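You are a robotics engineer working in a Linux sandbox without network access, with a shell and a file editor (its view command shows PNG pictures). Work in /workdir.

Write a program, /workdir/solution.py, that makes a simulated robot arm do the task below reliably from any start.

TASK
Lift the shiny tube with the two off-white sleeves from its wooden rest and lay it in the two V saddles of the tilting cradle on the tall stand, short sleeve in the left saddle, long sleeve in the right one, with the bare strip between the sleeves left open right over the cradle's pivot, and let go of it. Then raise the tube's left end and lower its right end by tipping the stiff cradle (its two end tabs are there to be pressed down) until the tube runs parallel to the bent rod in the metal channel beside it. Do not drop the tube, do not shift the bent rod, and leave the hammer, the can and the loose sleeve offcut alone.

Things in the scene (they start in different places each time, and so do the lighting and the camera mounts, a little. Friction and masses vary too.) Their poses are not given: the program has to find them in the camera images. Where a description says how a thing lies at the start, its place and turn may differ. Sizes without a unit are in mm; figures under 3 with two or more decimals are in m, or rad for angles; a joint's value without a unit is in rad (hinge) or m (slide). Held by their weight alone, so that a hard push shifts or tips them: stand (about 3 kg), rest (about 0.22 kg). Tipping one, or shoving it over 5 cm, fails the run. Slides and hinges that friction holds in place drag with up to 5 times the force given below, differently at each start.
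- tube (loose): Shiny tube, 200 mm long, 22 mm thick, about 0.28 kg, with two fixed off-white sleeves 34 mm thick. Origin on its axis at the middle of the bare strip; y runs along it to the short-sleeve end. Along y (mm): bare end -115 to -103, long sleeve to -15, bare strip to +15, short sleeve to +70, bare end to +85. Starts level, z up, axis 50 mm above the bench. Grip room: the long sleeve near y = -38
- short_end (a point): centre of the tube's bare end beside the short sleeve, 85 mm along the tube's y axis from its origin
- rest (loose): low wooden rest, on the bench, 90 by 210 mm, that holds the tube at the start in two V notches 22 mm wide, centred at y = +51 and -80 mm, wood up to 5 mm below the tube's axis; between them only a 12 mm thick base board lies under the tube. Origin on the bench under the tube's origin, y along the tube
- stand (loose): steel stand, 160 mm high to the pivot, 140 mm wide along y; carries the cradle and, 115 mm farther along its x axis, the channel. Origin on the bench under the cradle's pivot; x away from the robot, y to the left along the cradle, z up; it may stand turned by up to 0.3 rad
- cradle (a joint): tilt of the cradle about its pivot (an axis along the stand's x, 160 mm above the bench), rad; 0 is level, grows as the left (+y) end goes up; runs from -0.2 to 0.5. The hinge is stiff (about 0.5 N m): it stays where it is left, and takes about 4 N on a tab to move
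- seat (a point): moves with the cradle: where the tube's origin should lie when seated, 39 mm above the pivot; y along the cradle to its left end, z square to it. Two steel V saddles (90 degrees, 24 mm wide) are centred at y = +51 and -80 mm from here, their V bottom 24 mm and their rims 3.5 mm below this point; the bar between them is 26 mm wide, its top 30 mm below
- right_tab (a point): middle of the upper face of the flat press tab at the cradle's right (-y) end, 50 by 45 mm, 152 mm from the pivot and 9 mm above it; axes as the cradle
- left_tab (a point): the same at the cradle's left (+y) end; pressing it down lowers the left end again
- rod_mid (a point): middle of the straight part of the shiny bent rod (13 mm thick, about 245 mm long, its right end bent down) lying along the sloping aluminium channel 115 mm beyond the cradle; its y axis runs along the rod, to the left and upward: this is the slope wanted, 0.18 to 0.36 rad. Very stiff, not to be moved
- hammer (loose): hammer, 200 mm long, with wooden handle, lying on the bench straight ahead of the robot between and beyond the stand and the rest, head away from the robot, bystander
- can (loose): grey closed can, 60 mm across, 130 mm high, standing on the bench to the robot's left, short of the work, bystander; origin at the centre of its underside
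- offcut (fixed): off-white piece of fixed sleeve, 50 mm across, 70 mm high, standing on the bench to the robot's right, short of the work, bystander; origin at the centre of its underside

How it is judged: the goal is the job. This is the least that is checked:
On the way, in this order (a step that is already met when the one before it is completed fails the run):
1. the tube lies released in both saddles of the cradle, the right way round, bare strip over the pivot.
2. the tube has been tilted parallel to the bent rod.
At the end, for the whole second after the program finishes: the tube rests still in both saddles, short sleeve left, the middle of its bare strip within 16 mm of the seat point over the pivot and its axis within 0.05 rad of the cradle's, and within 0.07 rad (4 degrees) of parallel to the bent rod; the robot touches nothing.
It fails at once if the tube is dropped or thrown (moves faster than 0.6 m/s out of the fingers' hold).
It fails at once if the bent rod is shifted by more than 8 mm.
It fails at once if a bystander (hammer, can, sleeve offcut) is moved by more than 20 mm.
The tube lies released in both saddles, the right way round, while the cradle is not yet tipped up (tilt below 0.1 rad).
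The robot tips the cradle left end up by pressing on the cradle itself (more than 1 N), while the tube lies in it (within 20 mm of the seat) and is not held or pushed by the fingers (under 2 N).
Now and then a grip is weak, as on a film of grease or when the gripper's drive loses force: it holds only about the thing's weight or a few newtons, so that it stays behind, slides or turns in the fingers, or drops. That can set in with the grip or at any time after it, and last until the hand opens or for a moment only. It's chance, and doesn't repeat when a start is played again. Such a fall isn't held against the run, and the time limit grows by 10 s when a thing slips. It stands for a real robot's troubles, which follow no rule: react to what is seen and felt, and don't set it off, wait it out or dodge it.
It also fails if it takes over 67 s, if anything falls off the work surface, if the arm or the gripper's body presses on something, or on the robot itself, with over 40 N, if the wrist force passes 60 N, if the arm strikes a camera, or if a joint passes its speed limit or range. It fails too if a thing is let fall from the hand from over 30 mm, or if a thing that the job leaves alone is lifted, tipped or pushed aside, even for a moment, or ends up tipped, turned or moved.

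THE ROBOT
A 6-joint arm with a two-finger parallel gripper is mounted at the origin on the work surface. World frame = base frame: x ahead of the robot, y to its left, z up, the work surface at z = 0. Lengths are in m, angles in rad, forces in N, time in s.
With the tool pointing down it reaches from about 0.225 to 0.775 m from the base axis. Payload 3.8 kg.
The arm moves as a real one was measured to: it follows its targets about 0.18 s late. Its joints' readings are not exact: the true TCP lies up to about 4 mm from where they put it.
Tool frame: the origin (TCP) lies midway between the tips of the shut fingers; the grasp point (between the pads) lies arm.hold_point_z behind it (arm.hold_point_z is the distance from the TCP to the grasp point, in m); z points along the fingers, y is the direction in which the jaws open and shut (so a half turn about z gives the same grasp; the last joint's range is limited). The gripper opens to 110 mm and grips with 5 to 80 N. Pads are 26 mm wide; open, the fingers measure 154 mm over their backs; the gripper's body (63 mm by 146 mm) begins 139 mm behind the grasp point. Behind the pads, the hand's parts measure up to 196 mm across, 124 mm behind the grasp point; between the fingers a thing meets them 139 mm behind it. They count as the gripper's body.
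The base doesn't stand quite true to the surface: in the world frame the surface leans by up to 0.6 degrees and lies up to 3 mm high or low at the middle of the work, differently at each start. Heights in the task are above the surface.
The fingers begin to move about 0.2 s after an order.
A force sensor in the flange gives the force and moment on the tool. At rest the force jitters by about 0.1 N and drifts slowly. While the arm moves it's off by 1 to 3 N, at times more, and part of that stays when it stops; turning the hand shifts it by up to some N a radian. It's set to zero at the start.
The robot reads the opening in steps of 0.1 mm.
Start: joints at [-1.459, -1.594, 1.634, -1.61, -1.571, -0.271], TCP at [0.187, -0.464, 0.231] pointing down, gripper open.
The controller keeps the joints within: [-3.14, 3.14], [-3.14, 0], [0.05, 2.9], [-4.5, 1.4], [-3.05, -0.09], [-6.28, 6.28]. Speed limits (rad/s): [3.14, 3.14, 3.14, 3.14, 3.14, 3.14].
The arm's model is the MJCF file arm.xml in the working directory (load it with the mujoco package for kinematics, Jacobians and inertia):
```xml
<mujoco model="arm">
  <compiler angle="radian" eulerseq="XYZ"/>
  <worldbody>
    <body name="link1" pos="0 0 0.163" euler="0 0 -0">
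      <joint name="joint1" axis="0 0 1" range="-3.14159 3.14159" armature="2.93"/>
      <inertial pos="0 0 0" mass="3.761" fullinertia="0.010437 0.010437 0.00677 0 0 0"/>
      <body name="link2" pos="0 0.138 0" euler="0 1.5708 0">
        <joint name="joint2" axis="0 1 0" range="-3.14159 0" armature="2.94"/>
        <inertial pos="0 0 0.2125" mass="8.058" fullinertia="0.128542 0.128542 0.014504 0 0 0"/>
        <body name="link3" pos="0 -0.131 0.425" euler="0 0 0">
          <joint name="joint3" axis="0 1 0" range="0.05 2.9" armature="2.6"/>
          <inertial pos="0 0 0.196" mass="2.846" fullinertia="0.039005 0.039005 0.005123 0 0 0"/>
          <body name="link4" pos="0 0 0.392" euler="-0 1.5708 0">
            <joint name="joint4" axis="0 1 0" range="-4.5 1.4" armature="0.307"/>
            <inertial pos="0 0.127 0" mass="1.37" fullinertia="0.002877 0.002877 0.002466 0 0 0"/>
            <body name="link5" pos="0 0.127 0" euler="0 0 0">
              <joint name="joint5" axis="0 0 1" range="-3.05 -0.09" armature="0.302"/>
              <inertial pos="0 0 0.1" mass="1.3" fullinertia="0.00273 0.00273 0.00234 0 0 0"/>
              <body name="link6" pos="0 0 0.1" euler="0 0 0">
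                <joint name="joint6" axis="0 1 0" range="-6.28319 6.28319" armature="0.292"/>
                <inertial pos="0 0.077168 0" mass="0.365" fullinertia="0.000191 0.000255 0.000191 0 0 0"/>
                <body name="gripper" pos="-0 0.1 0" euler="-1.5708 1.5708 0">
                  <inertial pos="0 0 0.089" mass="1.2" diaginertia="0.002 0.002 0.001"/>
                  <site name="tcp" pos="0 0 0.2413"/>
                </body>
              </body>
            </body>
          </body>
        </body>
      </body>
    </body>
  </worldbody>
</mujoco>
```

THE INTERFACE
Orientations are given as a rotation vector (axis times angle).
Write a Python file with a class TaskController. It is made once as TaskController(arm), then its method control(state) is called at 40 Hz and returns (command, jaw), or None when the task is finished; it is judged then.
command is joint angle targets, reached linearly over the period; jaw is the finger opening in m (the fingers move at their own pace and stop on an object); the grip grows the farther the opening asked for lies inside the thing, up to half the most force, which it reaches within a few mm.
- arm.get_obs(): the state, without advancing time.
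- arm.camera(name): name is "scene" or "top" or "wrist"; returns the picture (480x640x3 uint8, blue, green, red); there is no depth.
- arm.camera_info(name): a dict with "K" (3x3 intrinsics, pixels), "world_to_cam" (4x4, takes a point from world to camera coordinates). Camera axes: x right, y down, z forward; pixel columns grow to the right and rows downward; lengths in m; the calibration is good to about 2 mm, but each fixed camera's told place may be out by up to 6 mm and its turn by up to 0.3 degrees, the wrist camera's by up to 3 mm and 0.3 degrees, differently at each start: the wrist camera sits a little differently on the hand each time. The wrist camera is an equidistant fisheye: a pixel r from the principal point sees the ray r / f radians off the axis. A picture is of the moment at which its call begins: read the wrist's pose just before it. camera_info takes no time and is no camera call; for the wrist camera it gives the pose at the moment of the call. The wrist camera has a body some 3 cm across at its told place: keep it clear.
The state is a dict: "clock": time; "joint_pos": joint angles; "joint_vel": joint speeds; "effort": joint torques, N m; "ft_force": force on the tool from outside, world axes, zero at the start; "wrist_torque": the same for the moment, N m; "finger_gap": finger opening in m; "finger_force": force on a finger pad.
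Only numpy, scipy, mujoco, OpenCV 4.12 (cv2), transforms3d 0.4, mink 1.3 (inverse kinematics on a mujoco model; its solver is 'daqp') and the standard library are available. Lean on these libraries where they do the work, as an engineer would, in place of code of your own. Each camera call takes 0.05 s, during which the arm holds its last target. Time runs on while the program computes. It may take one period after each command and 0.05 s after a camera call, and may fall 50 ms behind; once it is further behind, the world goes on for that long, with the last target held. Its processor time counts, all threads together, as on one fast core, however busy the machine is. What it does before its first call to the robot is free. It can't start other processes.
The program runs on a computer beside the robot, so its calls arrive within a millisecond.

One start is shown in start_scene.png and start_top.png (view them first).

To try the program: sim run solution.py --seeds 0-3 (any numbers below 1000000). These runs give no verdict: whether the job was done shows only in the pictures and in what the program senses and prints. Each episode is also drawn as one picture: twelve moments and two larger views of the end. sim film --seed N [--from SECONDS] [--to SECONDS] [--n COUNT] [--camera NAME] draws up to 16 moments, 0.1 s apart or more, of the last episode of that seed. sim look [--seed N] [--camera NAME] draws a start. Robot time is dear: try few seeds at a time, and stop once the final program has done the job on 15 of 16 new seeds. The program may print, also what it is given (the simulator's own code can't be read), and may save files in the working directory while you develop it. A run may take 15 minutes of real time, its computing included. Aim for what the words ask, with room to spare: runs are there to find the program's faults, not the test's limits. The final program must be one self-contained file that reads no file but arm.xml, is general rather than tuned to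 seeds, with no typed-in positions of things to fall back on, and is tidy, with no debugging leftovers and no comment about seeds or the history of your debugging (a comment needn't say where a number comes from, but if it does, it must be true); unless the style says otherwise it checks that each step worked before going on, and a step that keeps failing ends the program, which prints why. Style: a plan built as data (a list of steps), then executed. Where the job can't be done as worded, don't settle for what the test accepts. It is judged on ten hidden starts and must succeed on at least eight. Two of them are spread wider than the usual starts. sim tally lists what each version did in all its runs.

View /workdir/start_scene.png

View /workdir/start_top.png

```bash
cd /workdir; ls -la; sim --help; nproc; python -V
```

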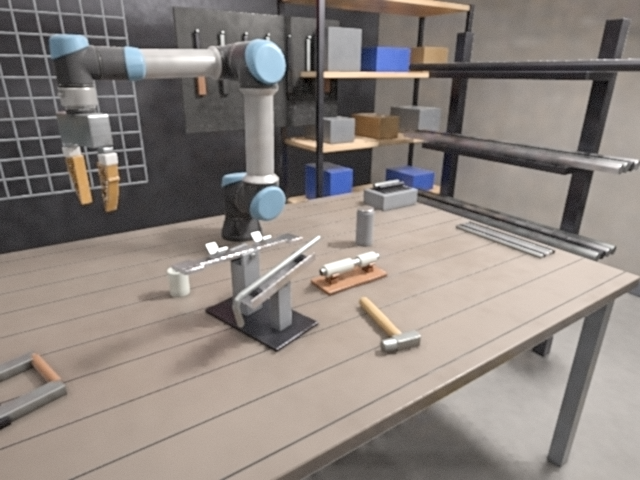

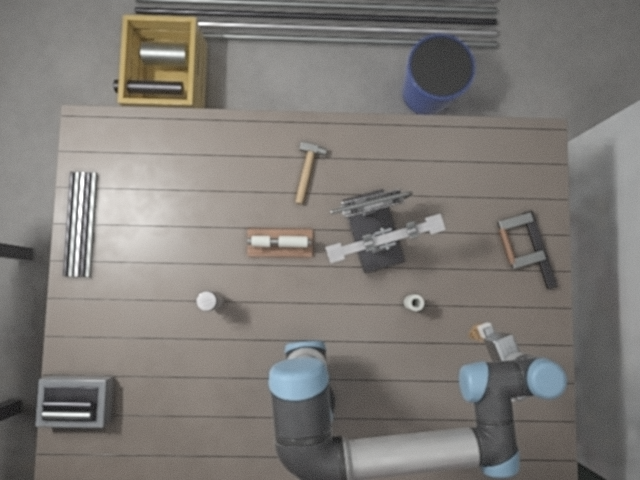

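```text
total 816
drwxr-xr-x  3 agent agent   4096 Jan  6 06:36 .
drwxr-xr-x 23 root  root    4096 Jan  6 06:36 ..
-rw-r--r--  1 agent agent   1907 Jan  1  1970 arm.xml
drwxr-xr-x  2 agent agent   4096 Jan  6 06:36 pics
-rw-r--r--  1 agent agent 419440 Jan  1  1970 start_scene.png
-rw-r--r--  1 agent agent 396651 Jan  1  1970 start_top.png
usage: sim [-h] {run,look,film,tally} ...

positional arguments:
  {run,look,film,tally}

options:
  -h, --help            show this help message and exit
4
Python 3.13.15
```

```bash
cd /workdir; for c in run look film tally; do sim $c --help; done; ls pics; sim tally; sim look --seed 1 --camera wrist
```

```text
usage: sim run [-h] [--seeds SEEDS] [--film] program

positional arguments:
  program

options:
  -h, --help     show this help message and exit
  --seeds SEEDS
  --film
usage: sim look [-h] [--seed SEED] [--camera CAMERA]

options:
  -h, --help       show this help message and exit
  --seed SEED
  --camera CAMERA
usage: sim film [-h] [--seed SEED] [--from START] [--to STOP] [--n N]
                [--camera CAMERA]

options:
  -h, --help       show this help message and exit
  --seed SEED
  --from START
  --to STOP
  --n N
  --camera CAMERA
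usage: sim tally [-h] [program]

positional arguments:
  program

options:
  -h, --help  show this help message and exit
no runs yet
picture: /workdir/pics/look_1.png
```

View /workdir/pics/look_1.png

```bash
cd /workdir; mkdir -p dev data; cat > dev/p0.py <<'E'
import numpy as np, cv2, pickle, time
class TaskController:
    def __init__(s, arm):
        s.arm=arm
        print([a for a in dir(arm) if not a.startswith('_')], arm.hold_point_z)
        d={}
        for n in ('scene','top','wrist'):
            d[n]=(arm.camera(n),arm.camera_info(n))
            print(n,d[n][1])
        d['obs']=arm.get_obs(); print(d['obs'])
        pickle.dump(d,open('/workdir/data/p0_%d.pkl'%time.time_ns(),'wb'))
    def control(s,st): return None
E
sim run dev/p0.py --seeds 0; ls data
```

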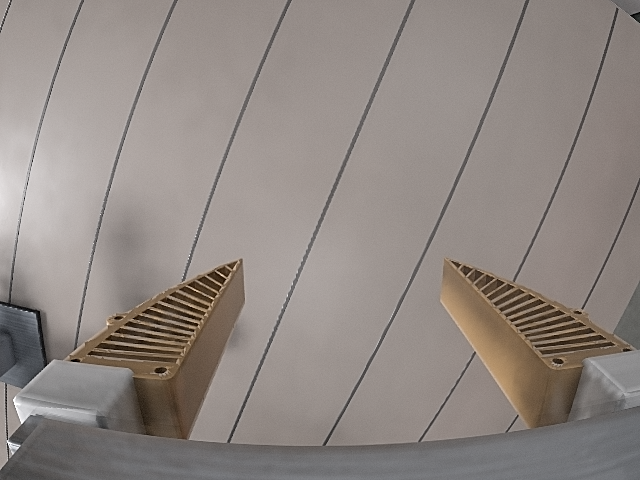

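```text
seed 0: ran (1.45 s)
  peaks (forces smoothed over 0.04 s; joint_speed as a share of its limit): {'wrist_N': 0.02, 'joint_speed': 0.0}
  printed:
    ['Unreachable', 'camera', 'camera_info', 'get_obs', 'hold_point_z'] 0.0189
    scene {'K': array([[420.57026653,   0.        , 319.02164013],
           [  0.        , 420.57026653, 233.81734461],
           [  0.        ,   0.        ,   1.        ]]), 'world_to_cam': array([[ 0.5620733 ,  0.8270473 ,  0.0081473 , -0.28765787],
           [ 0.33026507, -0.21539997, -0.91898196, -0.04004508],
           [-0.75828661,  0.51922599, -0.3942154 ,  1.5557894 ],
           [ 0.        ,  0.        ,  0.        ,  1.        ]])}
    top {'K': array([[490.33919076,   0.        , 319.14896033],
           [  0.        , 490.33919076, 245.79244884],
           [  0.        ,   0.        ,   1.        ]]), 'world_to_cam': array([[-0.00734194, -0.99996347, -0.00437619, -0.00277929],
           [-0.99430791,  0.00776545, -0.10626137,  0.52202888],
           [ 0.10629147,  0.00357111, -0.9943286 ,  1.54092614],
           [ 0.        ,  0.        ,  0.        ,  1.        ]])}
    wrist {'K': array([[428.23084351,   0.        , 318.24606264],
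           [  0.        , 428.23084351, 235.31255407],
           [  0.        ,   0.        ,   1.        ]]), 'world_to_cam': array([[-9.27628742e-01, -3.73503296e-01, -4.53111737e-04,
             1.64117399e-02],
           [-3.63673929e-01,  9.02938820e-01,  2.29003845e-01,
             4.56546414e-01],
           [-8.51245586e-02,  2.12595333e-01, -9.73425413e-01,
             5.71262371e-01],
           [ 0.00000000e+00,  0.00000000e+00,  0.00000000e+00,
             1.00000000e+00]])}
    {'clock': 0.15, 'joint_pos': array([-1.459296, -1.594296,  1.6338  , -1.610304, -1.5708  , -0.271296]), 'joint_vel': array([-3.07354170e-04, -2.76920179e-05,  9.07012979e-04,  1.56210608e-03,
           -6.54658762e-04,  6.45089071e-04]), 'effort': array([-4.86406770e-02, -2.32858617e+01, -2.45750020e+01, -2.82737997e+00,
            3.06171735e-03, -2.20270112e-02]), 'ft_force': array([-0.03473602,  0.15629402, -0.13728334]), 'wrist_torque': array([ 0.00300959, -0.00786073,  0.00294528]), 'finger_force': 0.0, 'finger_gap': 0.11055899999999999}
1 run
p0_1799217432098386517.pkl
```

```bash
cd /workdir; cat > dev/k.py <<'E'
import numpy as np, mujoco, pickle, glob
np.set_printoptions(precision=4,suppress=True)
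m=mujoco.MjModel.from_xml_path('arm.xml'); d=mujoco.MjData(m)
D=pickle.load(open(glob.glob('data/p0*')[0],'rb'))
d.qpos[:]=D['obs']['joint_pos']; mujoco.mj_kinematics(m,d)
T=np.eye(4);T[:3,:3]=d.site_xmat[0].reshape(3,3);T[:3,3]=d.site_xpos[0]
print(T); print(np.linalg.inv(T)@np.linalg.inv(D['wrist'][1]['world_to_cam']))
for n in('top','scene'): print(np.linalg.inv(D[n][1]['world_to_cam']))
E
python dev/k.py; for s in 1 2 3 4 5 6 7 8 9 10 11 12; do sim look --seed $s --camera top >/dev/null; cp pics/look_$s.png data/top_$s.png; done
python -c "
import cv2,numpy as np
I=[cv2.resize(cv2.imread(f'data/top_{s}.png')[100:350,150:490],None,fx=1.4,fy=1.4) for s in range(1,13)]
cv2.imwrite('pics/m.png',np.vstack([np.hstack(I[i*3:i*3+3]) for i in range(4)]))"
```

View /workdir/pics/m.png

```text
[[-0.3735  0.9276 -0.      0.1868]
 [ 0.9276  0.3735  0.     -0.4638]
 [ 0.      0.     -1.      0.2311]
 [ 0.      0.      0.      1.    ]]
[[ 0.      0.9734  0.229  -0.0752]
 [-1.     -0.0001  0.0004  0.0162]
 [ 0.0005 -0.229   0.9734 -0.2204]
 [ 0.      0.      0.      1.    ]]
[[-0.0073 -0.9943  0.1063  0.3552]
 [-1.      0.0078  0.0036 -0.0123]
 [-0.0044 -0.1063 -0.9943  1.5876]
 [ 0.      0.      0.      1.    ]]
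[[ 0.5621  0.3303 -0.7583  1.3546]
 [ 0.827  -0.2154  0.5192 -0.5785]
 [ 0.0081 -0.919  -0.3942  0.5789]
 [ 0.      0.      0.      1.    ]]
```

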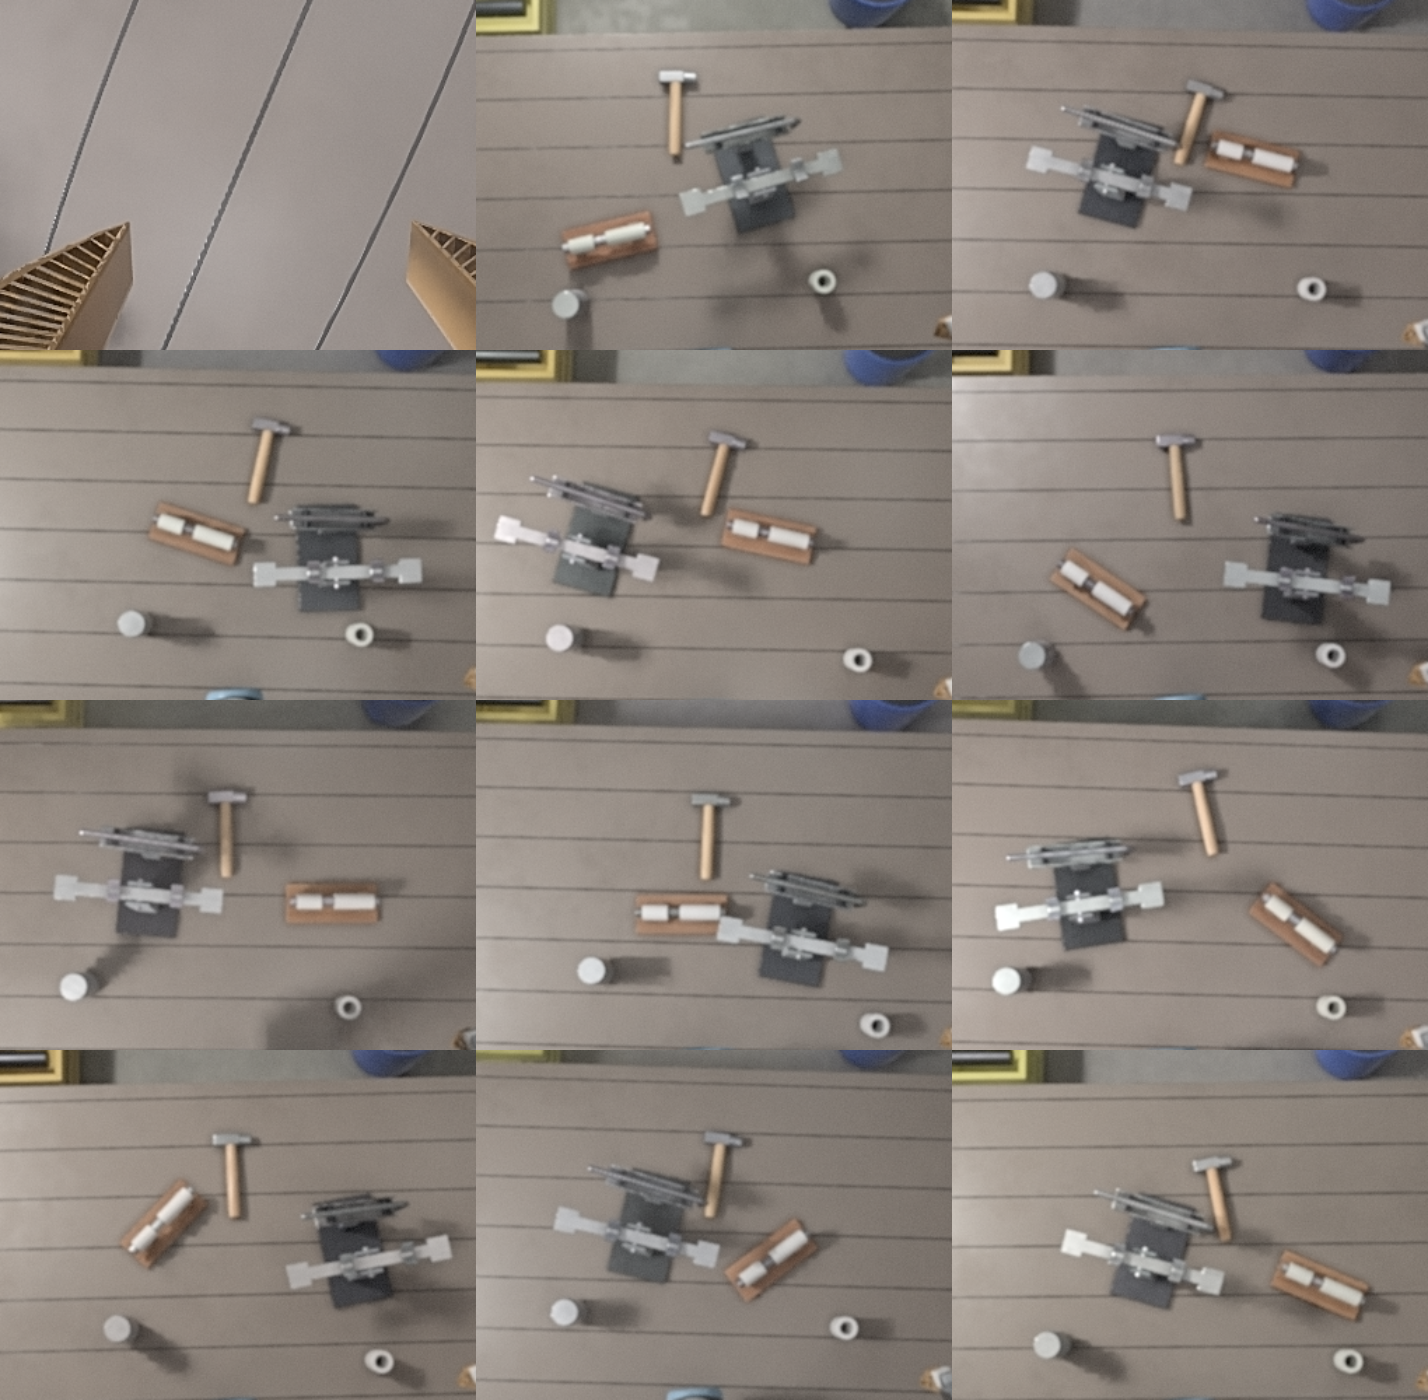

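```bash
cd /workdir; ls pics; cat > dev/p1.py <<'E'
import numpy as np, cv2, pickle, time, mujoco, mink
from scipy.spatial.transform import Rotation as Ro
def pose(p,R):
    T=np.eye(4);T[:3,:3]=R;T[:3,3]=p;return T
def rz(a): return Ro.from_euler('z',a).as_matrix()
def ry(a): return Ro.from_euler('y',a).as_matrix()
def rx(a): return Ro.from_euler('x',a).as_matrix()
DOWN=np.array([[-1.,0,0],[0,1,0],[0,0,-1]])  # camera outward
class TaskController:
    def __init__(s, arm):
        s.arm=arm
        s.m=mujoco.MjModel.from_xml_path('arm.xml'); s.c=mink.Configuration(s.m)
        s.task=mink.FrameTask('tcp','site',1.,1.)
        s.g=s.run(); s.jaw=0.11
    def ik(s,T,q):
        s.c.update(q); s.task.set_target(mink.SE3.from_matrix(T))
        for i in range(50):
            v=mink.solve_ik(s.c,[s.task],1.,'daqp',1e-6)
            v*=min(1,0.3/np.abs(v).max()) if np.abs(v).max()>0 else 1
            s.c.integrate_inplace(v,1.)
            if np.abs(v).max()<1e-6:break
        return s.c.q.copy()
    def go(s,T):
        q1=s.ik(T,s.q); q0=s.q; n=int(40*max(0.6,np.abs(q1-q0).max()*1.875/2.0))
        for i in range(1,n+1):
            u=i/n; s.q=q0+(q1-q0)*(10*u**3-15*u**4+6*u**5); yield
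        for i in range(20):
            yield
            if i%4==0: print(i,np.abs(s.st['joint_pos']-s.q).max().round(5),end='; ')
        print(s.q.round(2), s.st['ft_force'].round(2))
    def snap(s,n):
        i=s.arm.camera_info(n); o=s.arm.get_obs(); s.D.append((n,s.arm.camera(n),i,o))
    def run(s):
        s.D=[]; s.q=s.st['joint_pos'].copy()
        s.snap('top'); s.snap('scene')
        c=np.array([0.51,-0.2,0]); t=np.array([0.53,0.1,0])
        for p,R in [(c+[-0.06,0,0.30],DOWN),(c+[-0.12,0,0.27],ry(-0.75)@DOWN),(c+[0,-0.04,0.30],rz(np.pi/2)@DOWN),(c+[-0.10,-0.04,0.28],ry(-0.6)@rz(np.pi/2)@DOWN),(t+[0,-0.04,0.25],rz(np.pi/2)@DOWN),(t+[0,-0.04,0.12],rz(np.pi/2)@DOWN)]:
            yield from s.go(pose(p,R)); s.snap('wrist')
        s.jaw=0
        for i in range(60):
            yield
            if i%3==0: print(s.st['finger_gap'],end=' ')
        s.snap('wrist')
        pickle.dump(s.D,open('/workdir/data/p1.pkl','wb'))
    def control(s,st):
        s.st=st
        try: next(s.g)
        except StopIteration: return None
        return s.q,s.jaw
E
sim run dev/p1.py --seeds 0
python -c "
import cv2,numpy as np,pickle
D=pickle.load(open('data/p1.pkl','rb'))
I=[d[1] for d in D[2:]]+[D[0][1]]
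cv2.imwrite('pics/m.png',np.vstack([np.hstack(I[i*2:i*2+2]) for i in range(4)]))"
```

View /workdir/pics/m.png

```text
look_1.png
look_10.png
look_11.png
look_12.png
look_13.png
look_2.png
look_3.png
look_4.png
look_5.png
look_6.png
look_7.png
look_8.png
look_9.png
m.png
seed 0: ran (10.87 s)
  peaks (forces smoothed over 0.04 s; joint_speed as a share of its limit): {'wrist_N': 33.97, 'joint_speed': 0.6}
  printed:
    0 0.08249; 4 0.02877; 8 0.00941; 12 0.00304; 16 0.00098; [-0.69 -1.6   1.47 -1.43 -1.57 -0.69] [-10.43  -4.98  -0.04]
    0 0.08338; 4 0.03029; 8 0.01046; 12 0.00352; 16 0.00117; [-1.46 -2.27  2.22 -1.62 -0.83 -1.42] [-7.51 -4.13 -5.81]
    0 0.0633; 4 0.02266; 8 0.0077; 12 0.00257; 16 0.00085; [-0.68 -1.43  1.28 -1.42 -1.57 -2.25] [ -7.62 -18.35   0.  ]
    0 0.08317; 4 0.02971; 8 0.01008; 12 0.00343; 16 0.00111; [-1.26 -2.05  2.05 -1.77 -1.   -2.77] [ -5.61 -18.19  -2.74]
    0 0.04898; 4 0.01736; 8 0.00596; 12 0.002; 16 0.00067; [-0.14 -1.51  1.5  -1.56 -1.57 -1.71] [ -7.23 -18.3    0.05]
    0 0.04847; 4 0.01747; 8 0.00603; 12 0.00337; 16 0.0027; [-0.14 -1.47  1.79 -1.89 -1.57 -1.71] [-17.56 -17.23  32.14]
    0.109874 0.109874 0.109874 0.10083199999999999 0.074528 0.043977 0.013837 0.002877 0.000548 0.000411 0.000411 0.000411 0.000411 0.000411 0.000411 0.000411 0.000411 0.000411 0.000411 0.000411 
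seed 0 drawn, picture: /workdir/pics/film_2_0.png
1 run
```

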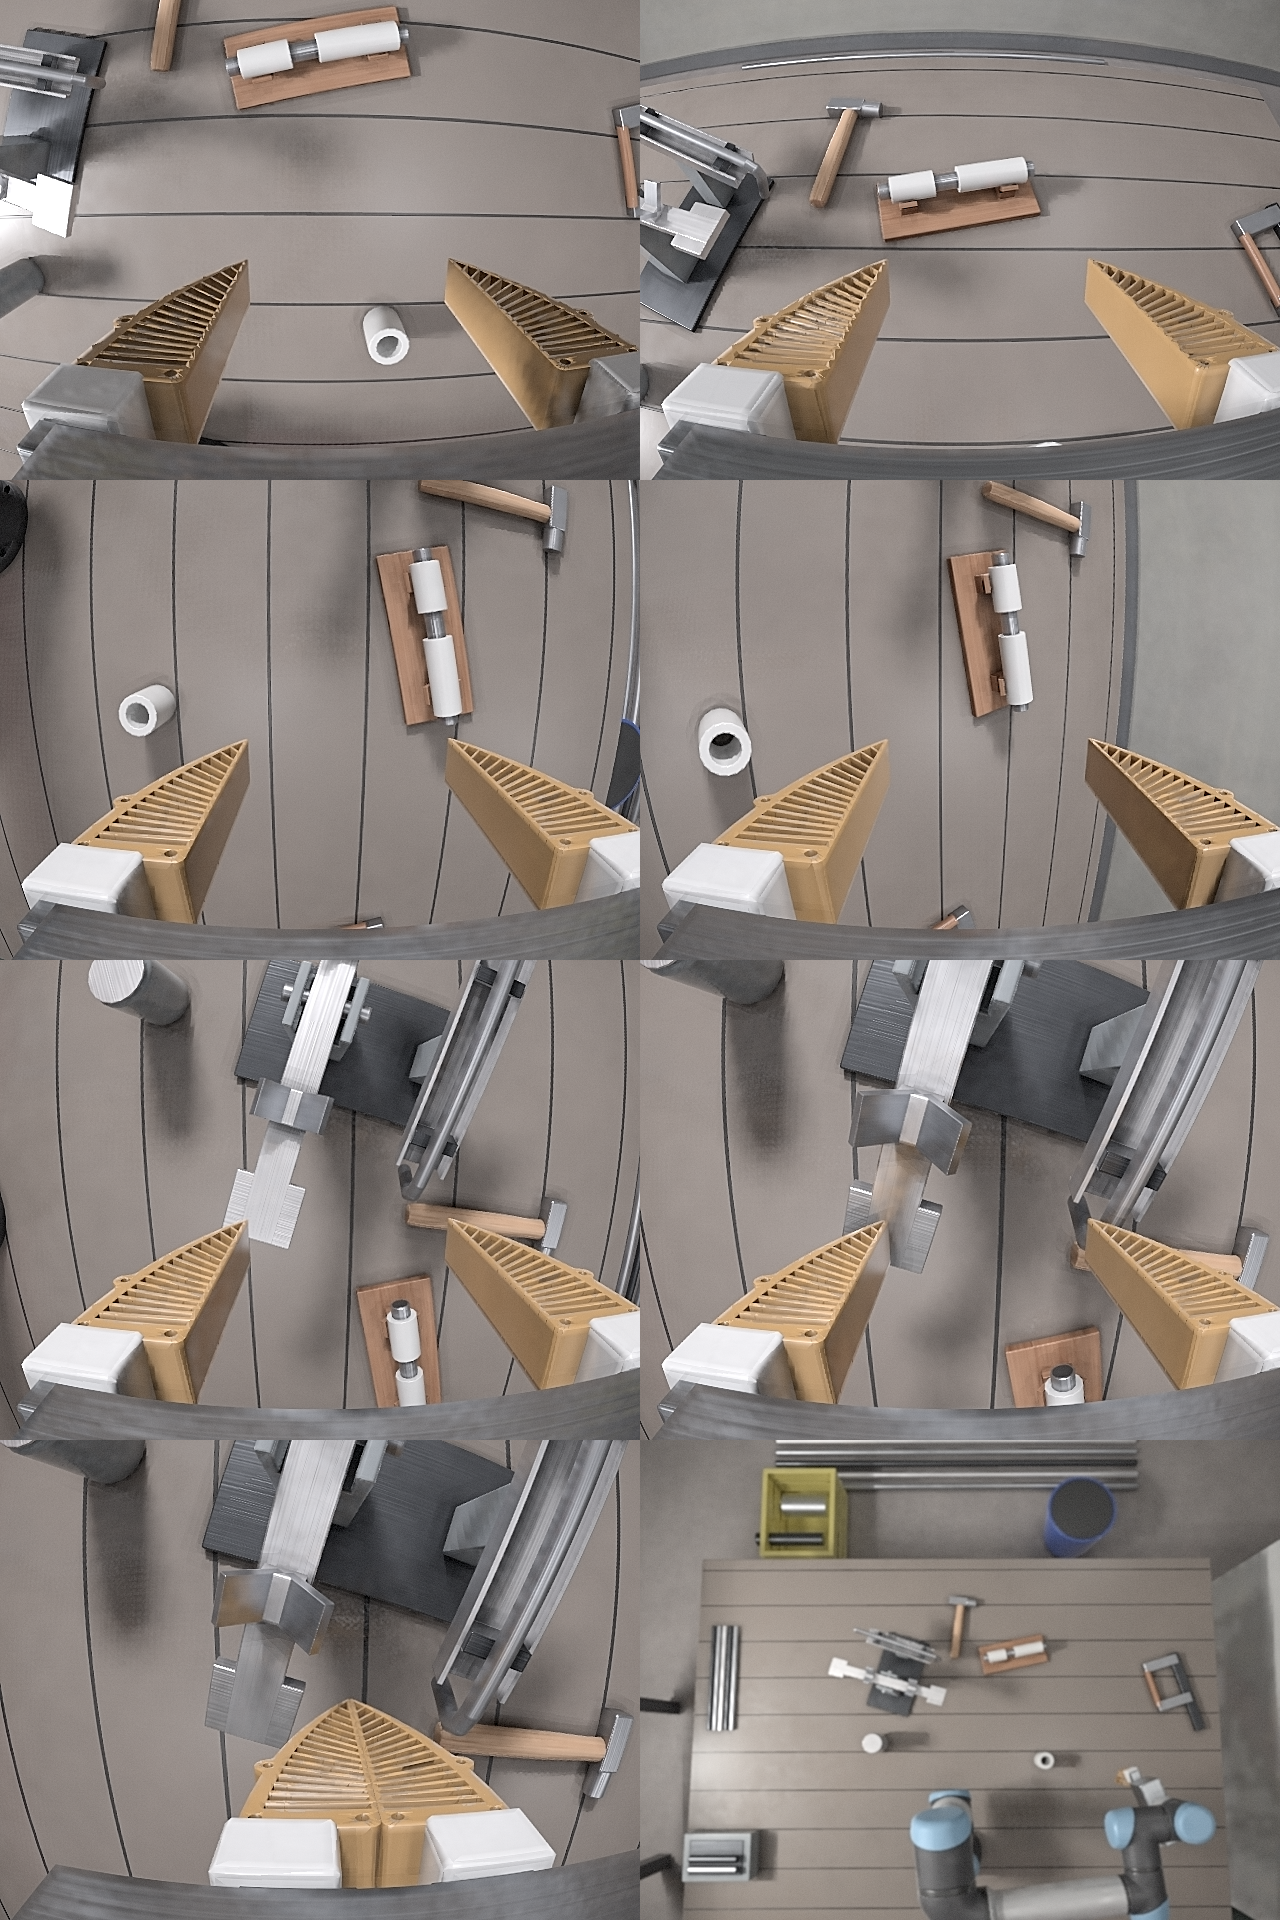

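```bash
cd /workdir; cp pics/look_13.png data/top_1.png; for s in 2 3 4 5 6 7 8 9 10 11 12; do cp pics/look_$s.png data/top_$s.png; done
cat > dev/top.py <<'E'
import numpy as np, cv2, pickle, glob, time
cv2.setNumThreads(1)
D=pickle.load(open(glob.glob('data/p0*')[0],'rb'))
info=D['top'][1]
def ortho(img,info,z,res=0.001,x0=0.25,x1=0.85,y0=-0.5,y1=0.5):
    A=np.array([[0,-res,x1],[-res,0,y1],[0,0,z],[0,0,1]])
    H=info['K']@info['world_to_cam'][:3]@A
    return cv2.warpPerspective(img,H,(int((y1-y0)/res),int((x1-x0)/res)),flags=cv2.INTER_CUBIC|cv2.WARP_INVERSE_MAP)
cv2.imwrite('pics/m.png',np.vstack([np.hstack([ortho(cv2.imread(f'data/top_{s}.png'),info,0.169) for s in r]) for r in((2,6),(9,8))]))
E
python dev/top.py
```

View /workdir/pics/m.png

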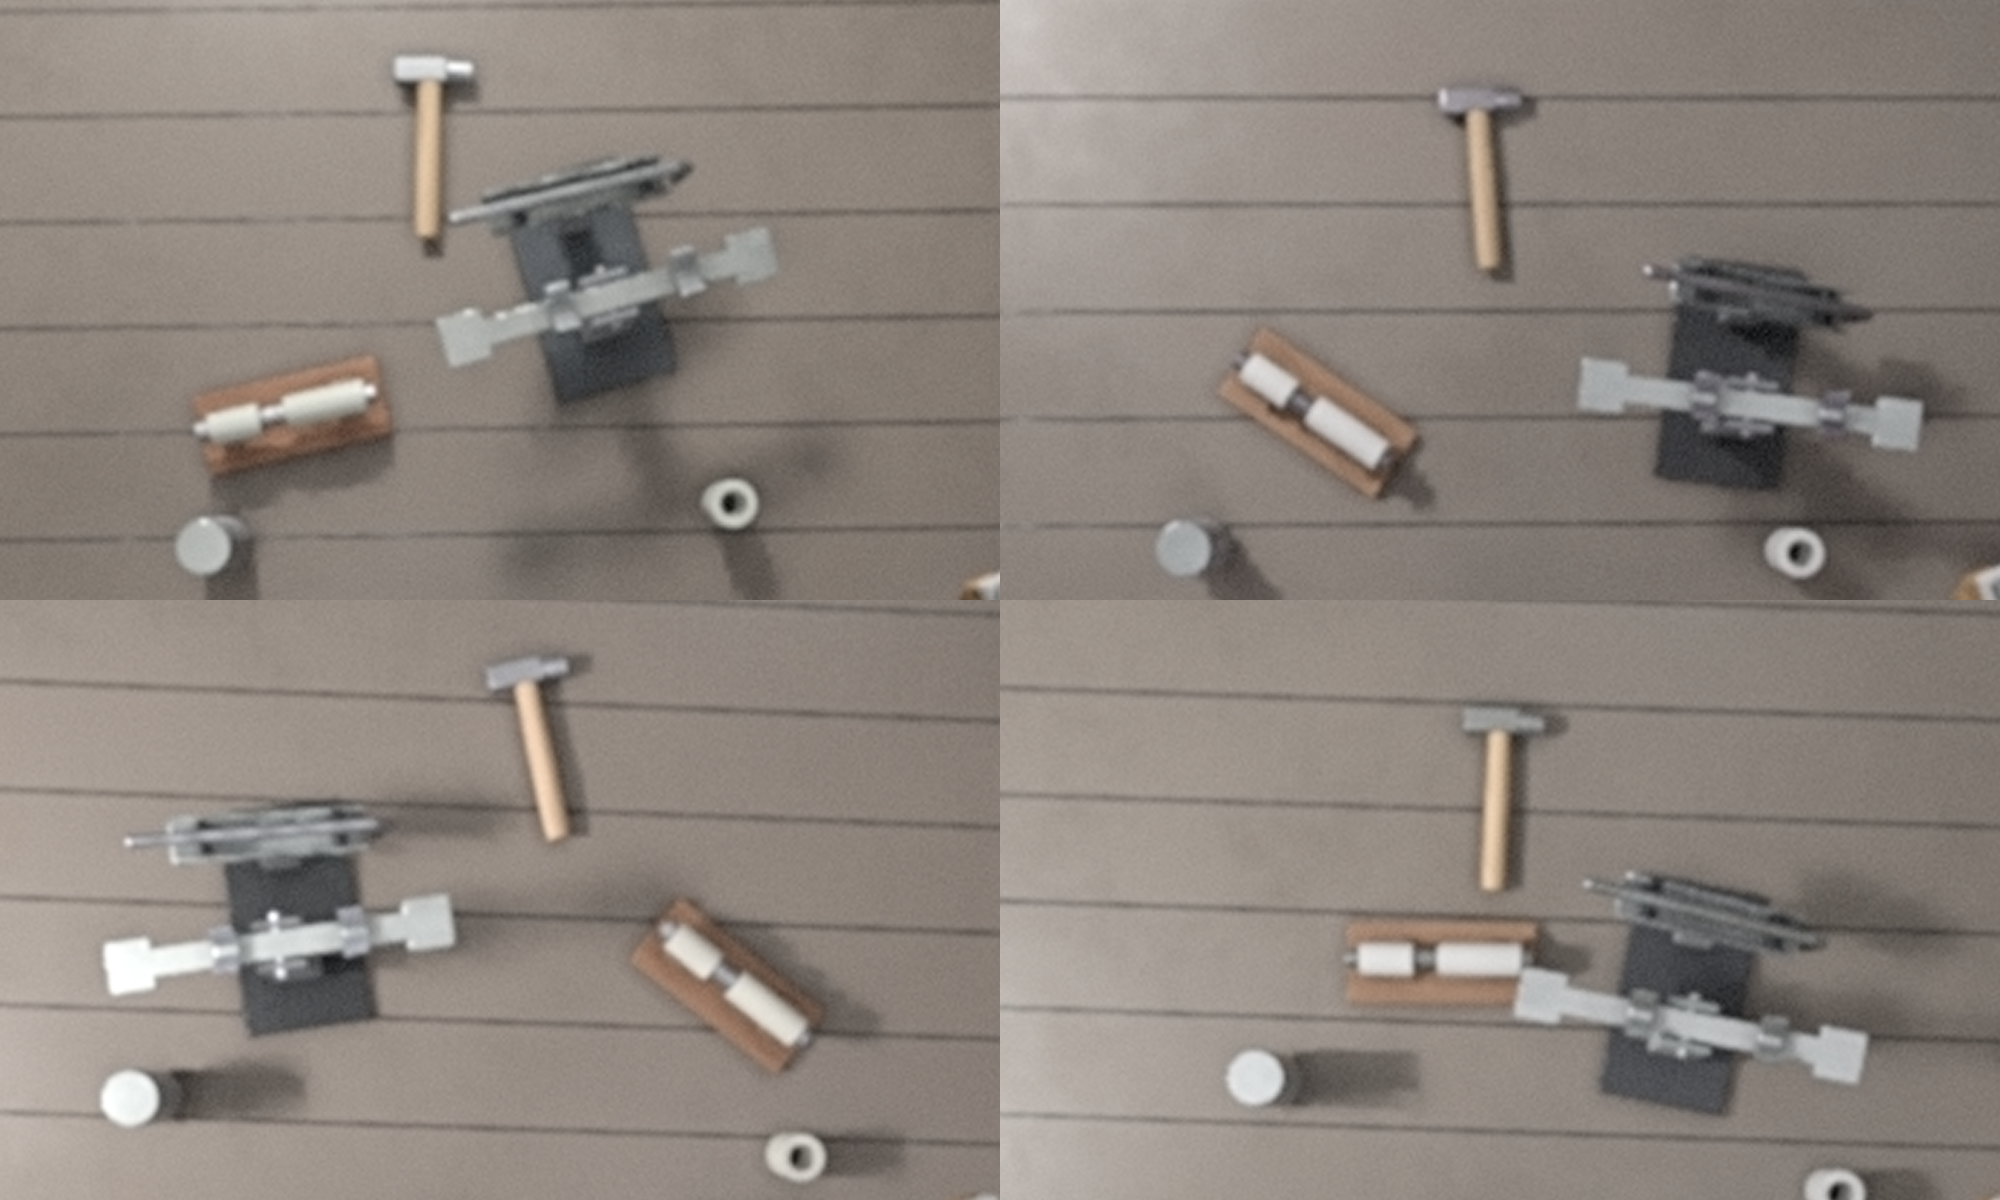

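```bash
cd /workdir; cat > dev/top.py <<'E'
import numpy as np, cv2, pickle, glob, time
from scipy.spatial.transform import Rotation
cv2.setNumThreads(1)
MAP_RES=0.003
MAP_X=(0.12,0.95); MAP_Y=(-0.65,0.65)
def plan_view(img,info,z):
    A=np.array([[MAP_RES,0,MAP_X[0]],[0,MAP_RES,MAP_Y[0]],[0,0,z],[0,0,1]])
    size=(int(np.ptp(MAP_X)/MAP_RES),int(np.ptp(MAP_Y)/MAP_RES))
    white=np.log(img.min(2).astype(np.float32)+20)
    return cv2.warpPerspective(white,info['K']@info['world_to_cam'][:3]@A,size,flags=cv2.INTER_LINEAR|cv2.WARP_INVERSE_MAP,borderMode=cv2.BORDER_REPLICATE)
def box_mask(boxes,yaw,half):
    g=np.arange(-half,half+1)*MAP_RES
    X,Y=np.meshgrid(g,g); c,s=np.cos(yaw),np.sin(yaw)
    u,v=c*X+s*Y,-s*X+c*Y
    m=np.zeros_like(u)
    for hx,y0,y1 in boxes:
        d=np.minimum(hx-abs(u),np.minimum(v-y0,y1-v))
        m=np.maximum(m,np.clip(d/MAP_RES+.5,0,1))
    return m.astype(np.float32)
def contrast(plan,boxes,yaw,rim):
    half=int((max(max(-b[1],b[2]) for b in boxes)+rim+0.01)/MAP_RES)
    inner=box_mask(boxes,yaw,half)
    outer=box_mask([(h+rim,a-rim,b+rim) for h,a,b in boxes],yaw,half)-inner
    return cv2.filter2D(plan,-1,inner/inner.sum()-outer/outer.sum())
def peak(maps):
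    best=None
    for yaw,m in maps:
        _,v,_,(i,j)=cv2.minMaxLoc(m)
        if best is None or v>best[0]: best=(v,MAP_X[0]+i*MAP_RES,MAP_Y[0]+j*MAP_RES,yaw)
    return best
def find_stand(img,info):
    hi=plan_view(img,info,0.169); lo=plan_view(img,info,0.01)
    def sc(yaw):
        l=contrast(hi,[(0.025,0.1295,0.1745),(0.013,0.07,0.13)],yaw,0.012)
        r=contrast(hi,[(0.025,-0.1745,-0.1295),(0.013,-0.13,-0.095)],yaw,0.012)
        m=contrast(hi,[(0.013,-0.06,0.04)],yaw,0.03)
        return np.cbrt(np.maximum(l,0)*np.maximum(r,0)*np.maximum(m,0))
    return peak((y,sc(y)) for y in np.arange(-0.5,0.51,0.04))
def find_tube(img,info,z,stand):
    p=plan_view(img,info,z)
    def sc(yaw):
        a=contrast(p,[(0.016,0.015,0.07)],yaw,0.012)
        b=contrast(p,[(0.016,-0.103,-0.015)],yaw,0.012)
        return np.sqrt(np.maximum(a,0)*np.maximum(b,0))
    return peak((y,sc(y)) for y in np.arange(-np.pi,np.pi,0.1))
if __name__=='__main__':
    D=pickle.load(open(glob.glob('data/p0*')[0],'rb')); info=D['top'][1]
    out=[]
    for s in range(1,13):
        img=cv2.imread(f'data/top_{s}.png'); t=time.time()
        st=find_stand(img,info); t1=time.time(); tb=find_tube(img,info,0.055,st); print(s,np.round(st,3),np.round(tb,3),round(t1-t,2),round(time.time()-t1,2))
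        v=cv2.resize(img,None,fx=2,fy=2)
        for (sc,x,y,a),z,L in((st,.169,(-.175,.175)),(tb,.055,(-.103,.07))):
            P=[info['K']@info['world_to_cam'][:3]@[x-np.sin(a)*l,y+np.cos(a)*l,z,1] for l in L]
            P=[tuple(int(2*k+.5) for k in p[:2]/p[2]) for p in P]
            cv2.arrowedLine(v,P[0],P[1],(0,0,255),1,tipLength=.05)
        out.append(v[280:640,340:940])
    cv2.imwrite('pics/m.png',np.vstack([np.hstack(out[i*3:i*3+3]) for i in range(4)]))
E
python dev/top.py
```

View /workdir/pics/m.png

```text
1 [ 0.416  0.441 -0.152 -0.22 ] [ 0.574  0.57   0.289 -0.742] 2.32 3.93
2 [ 0.257  0.555 -0.11   0.26 ] [0.447 0.444 0.247 0.258] 2.36 3.69
3 [ 0.329  0.564  0.16  -0.26 ] [ 0.645  0.633 -0.14  -0.242] 2.29 3.67
4 [ 0.405  0.468 -0.215  0.02 ] [ 0.574  0.576  0.103 -0.342] 2.24 3.46
5 [ 0.387  0.522  0.277 -0.26 ] [ 0.52   0.567 -0.122 -0.242] 2.22 3.54
6 [ 0.421  0.444 -0.251 -0.14 ] [ 0.541  0.456  0.214 -0.642] 2.2 3.43
7 [ 0.301  0.531  0.199 -0.1  ] [ 0.52   0.525 -0.212 -0.042] 2.21 3.6
8 [ 0.436  0.426 -0.191 -0.18 ] [ 0.493  0.501  0.082 -0.042] 2.25 3.51
9 [0.427 0.507 0.22  0.14 ] [ 0.568  0.483 -0.239 -0.642] 2.21 3.49
10 [ 0.403  0.489 -0.281  0.18 ] [0.442 0.591 0.172 0.858] 2.26 3.88
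11 [ 0.319  0.546  0.151 -0.26 ] [ 0.558  0.501 -0.128  0.658] 2.42 3.83
12 [ 0.357  0.492  0.088 -0.26 ] [ 0.526  0.456 -0.293 -0.442] 2.48 3.85
```

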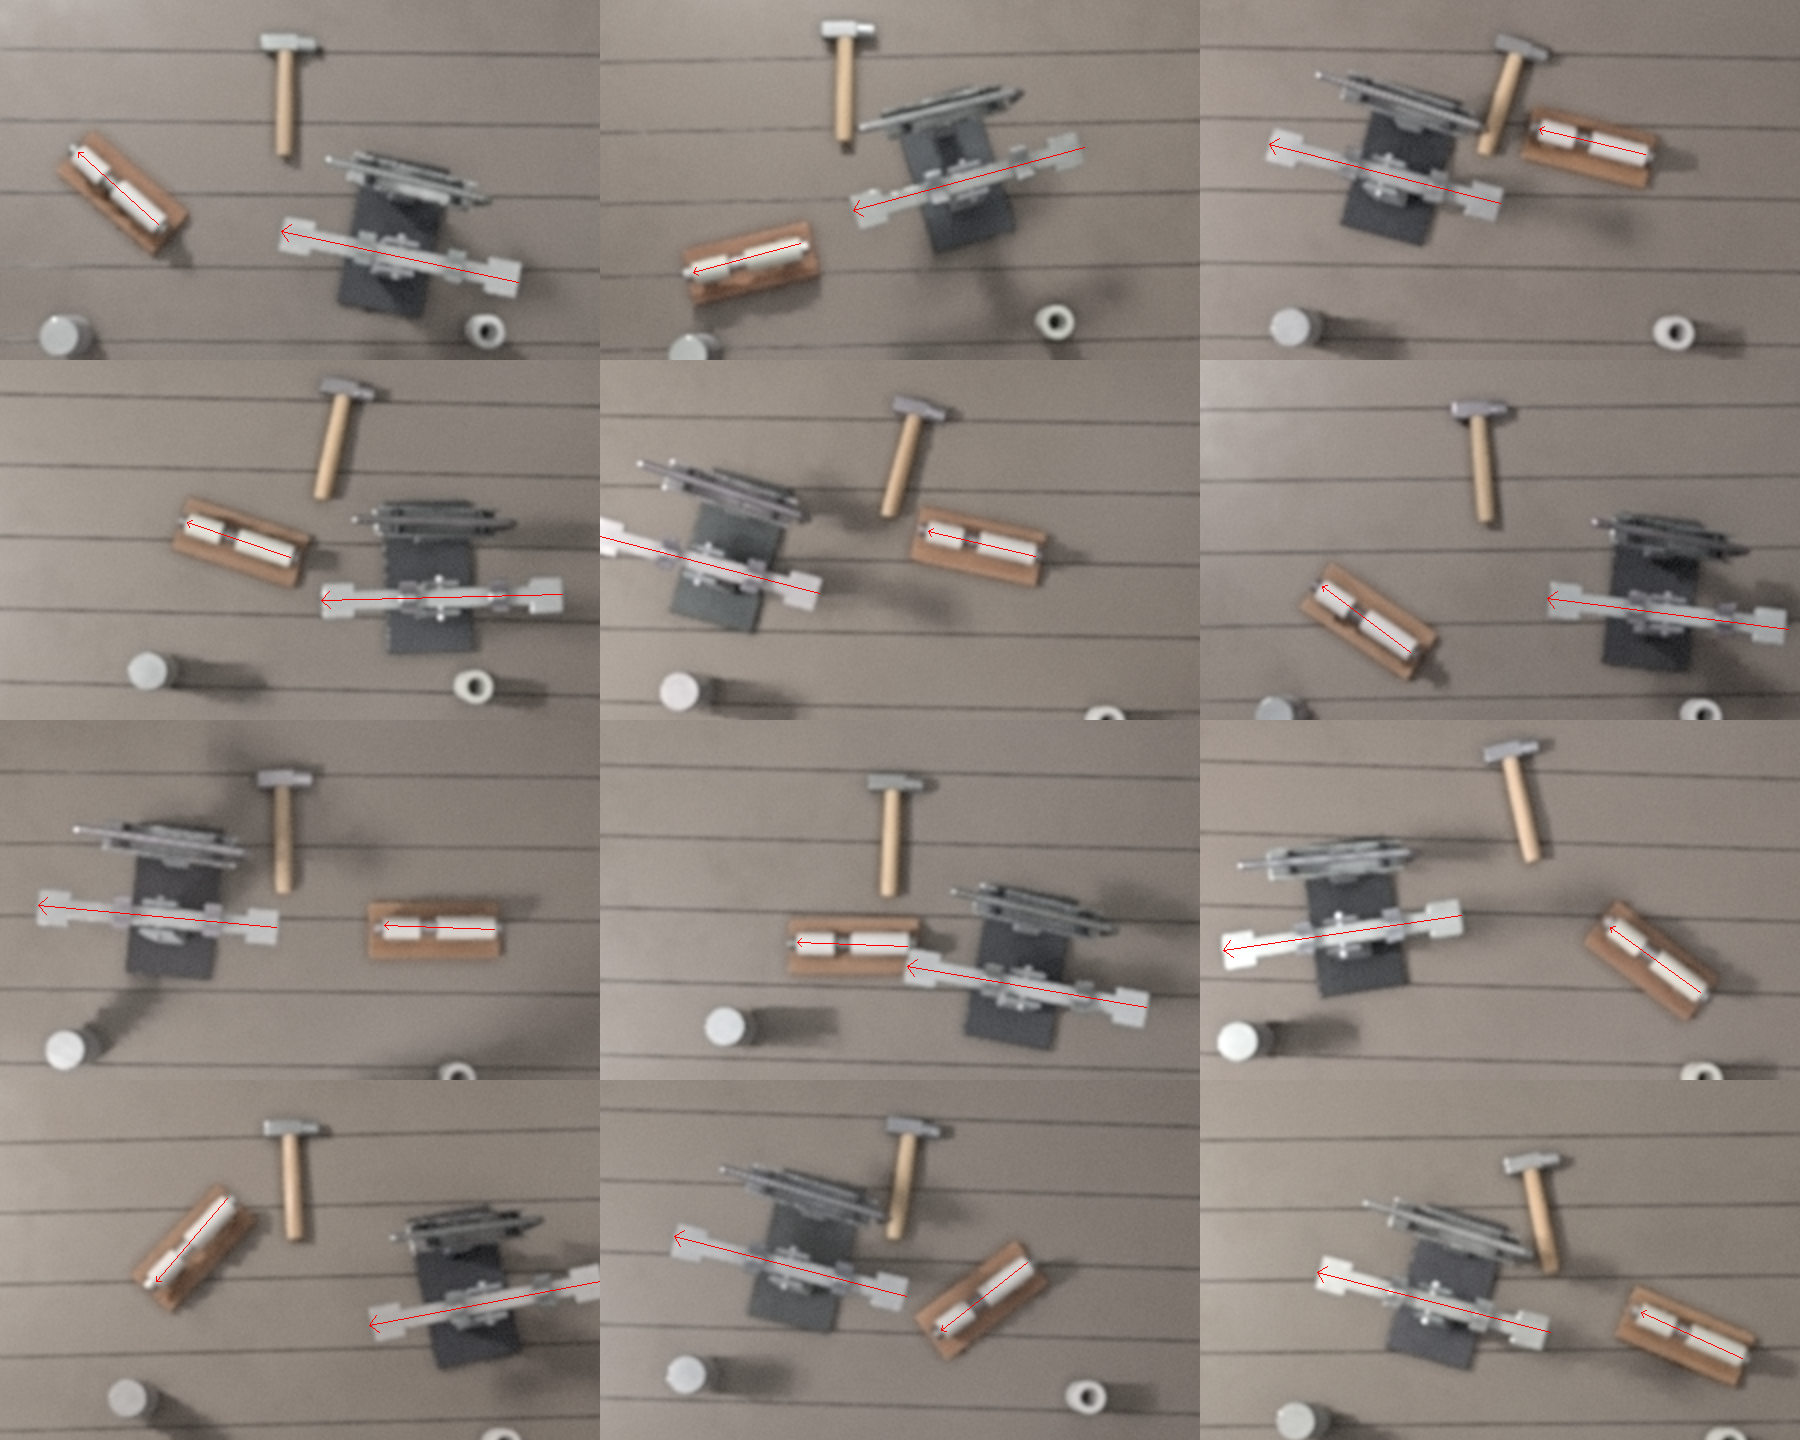

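```bash
cd /workdir; cat > dev/top2.py <<'E'
import numpy as np, cv2
cv2.setNumThreads(1)
def search_plan(img, info, z, yaws, parts, centre=(0.5,0.0), reach=(0.4,0.6)):
    res=0.003
    white=np.log(img.min(2).astype(np.float32)+20)
    best=(0.,0,0,0)
    for yaw in yaws:
        c,s=np.cos(yaw),np.sin(yaw)
        R=np.array([[c,-s],[s,c]])
        half=(np.abs(R.T)@reach/res).astype(int)
        A=np.zeros((4,3)); A[:2,:2]=R*res; A[:2,2]=centre-R@half*res; A[2:,2]=z,1
        plan=cv2.warpPerspective(white,info['K']@info['world_to_cam'][:3]@A,tuple(2*half+1),flags=cv2.INTER_LINEAR|cv2.WARP_INVERSE_MAP,borderMode=cv2.BORDER_REPLICATE)
        score=None
        for w,y0,y1 in parts:
            size=(int(w/res)|1,int((y1-y0)/res)|1)
            inner=cv2.blur(plan,size); side=cv2.blur(plan,(3,size[1])); k=size[0]//2+3
            m=inner-np.maximum(np.roll(side,k,1),np.roll(side,-k,1))
            m=np.roll(np.maximum(m,0),-round((y0+y1)/2/res),0)
            score=m if score is None else score*m
        _,v,_,ij=cv2.minMaxLoc(score)
        v**=1/len(parts)
        if v>best[0]: best=(v,*(A@[*ij,1])[:2],yaw)
    return best
CR=[(0.05,0.13,0.174),(0.05,-0.174,-0.13),(0.026,0.07,0.125),(0.026,-0.125,-0.095),(0.026,-0.065,-0.035)]
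TB=[(0.034,0.015,0.07),(0.034,-0.058,-0.015),(0.034,-0.103,-0.058)]
if __name__=='__main__':
    import pickle,glob,time
    D=pickle.load(open(glob.glob('data/p0*')[0],'rb')); info=D['top'][1]
    for s in range(1,13):
        img=cv2.imread(f'data/top_{s}.png'); t=time.time()
        st=search_plan(img,info,.169,np.arange(-.5,.51,.03),CR); t1=time.time(); tb=search_plan(img,info,0.055,np.arange(-np.pi,np.pi,.08),TB); print(s,np.round(st,3),np.round(tb,3),round(t1-t,2),round(time.time()-t1,2))
E
python dev/top2.py
```

```text
1 [ 0.458  0.442 -0.15  -0.2  ] [ 0.576  0.572  0.288 -0.742] 0.33 0.61
2 [ 0.233  0.553 -0.107  0.28 ] [0.5   0.445 0.249 0.218] 0.33 0.61
3 [ 0.339  0.565  0.163 -0.26 ] [ 0.697  0.633 -0.141 -0.262] 0.38 0.59
4 [ 0.375  0.47  -0.214  0.04 ] [ 0.586  0.575  0.104 -0.342] 0.32 0.59
5 [ 0.403  0.524  0.281 -0.29 ] [ 0.531  0.57  -0.121 -0.262] 0.32 0.58
6 [ 0.396  0.447 -0.247 -0.14 ] [ 0.577  0.458  0.214 -0.582] 0.31 0.58
7 [ 0.327  0.531  0.199 -0.11 ] [ 0.614  0.522 -0.211 -0.022] 0.32 0.61
8 [ 0.434  0.425 -0.19  -0.2  ] [ 0.562  0.502  0.081 -0.022] 0.35 0.6
9 [0.438 0.507 0.223 0.16 ] [ 0.655  0.481 -0.24  -0.662] 0.3 0.57
10 [ 0.386  0.49  -0.28   0.19 ] [0.441 0.592 0.175 0.778] 0.31 0.56
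11 [ 0.287  0.544  0.153 -0.26 ] [ 0.54   0.502 -0.127  0.618] 0.31 0.58
12 [ 0.357  0.493  0.092 -0.26 ] [ 0.569  0.457 -0.293 -0.422] 0.31 0.58
```

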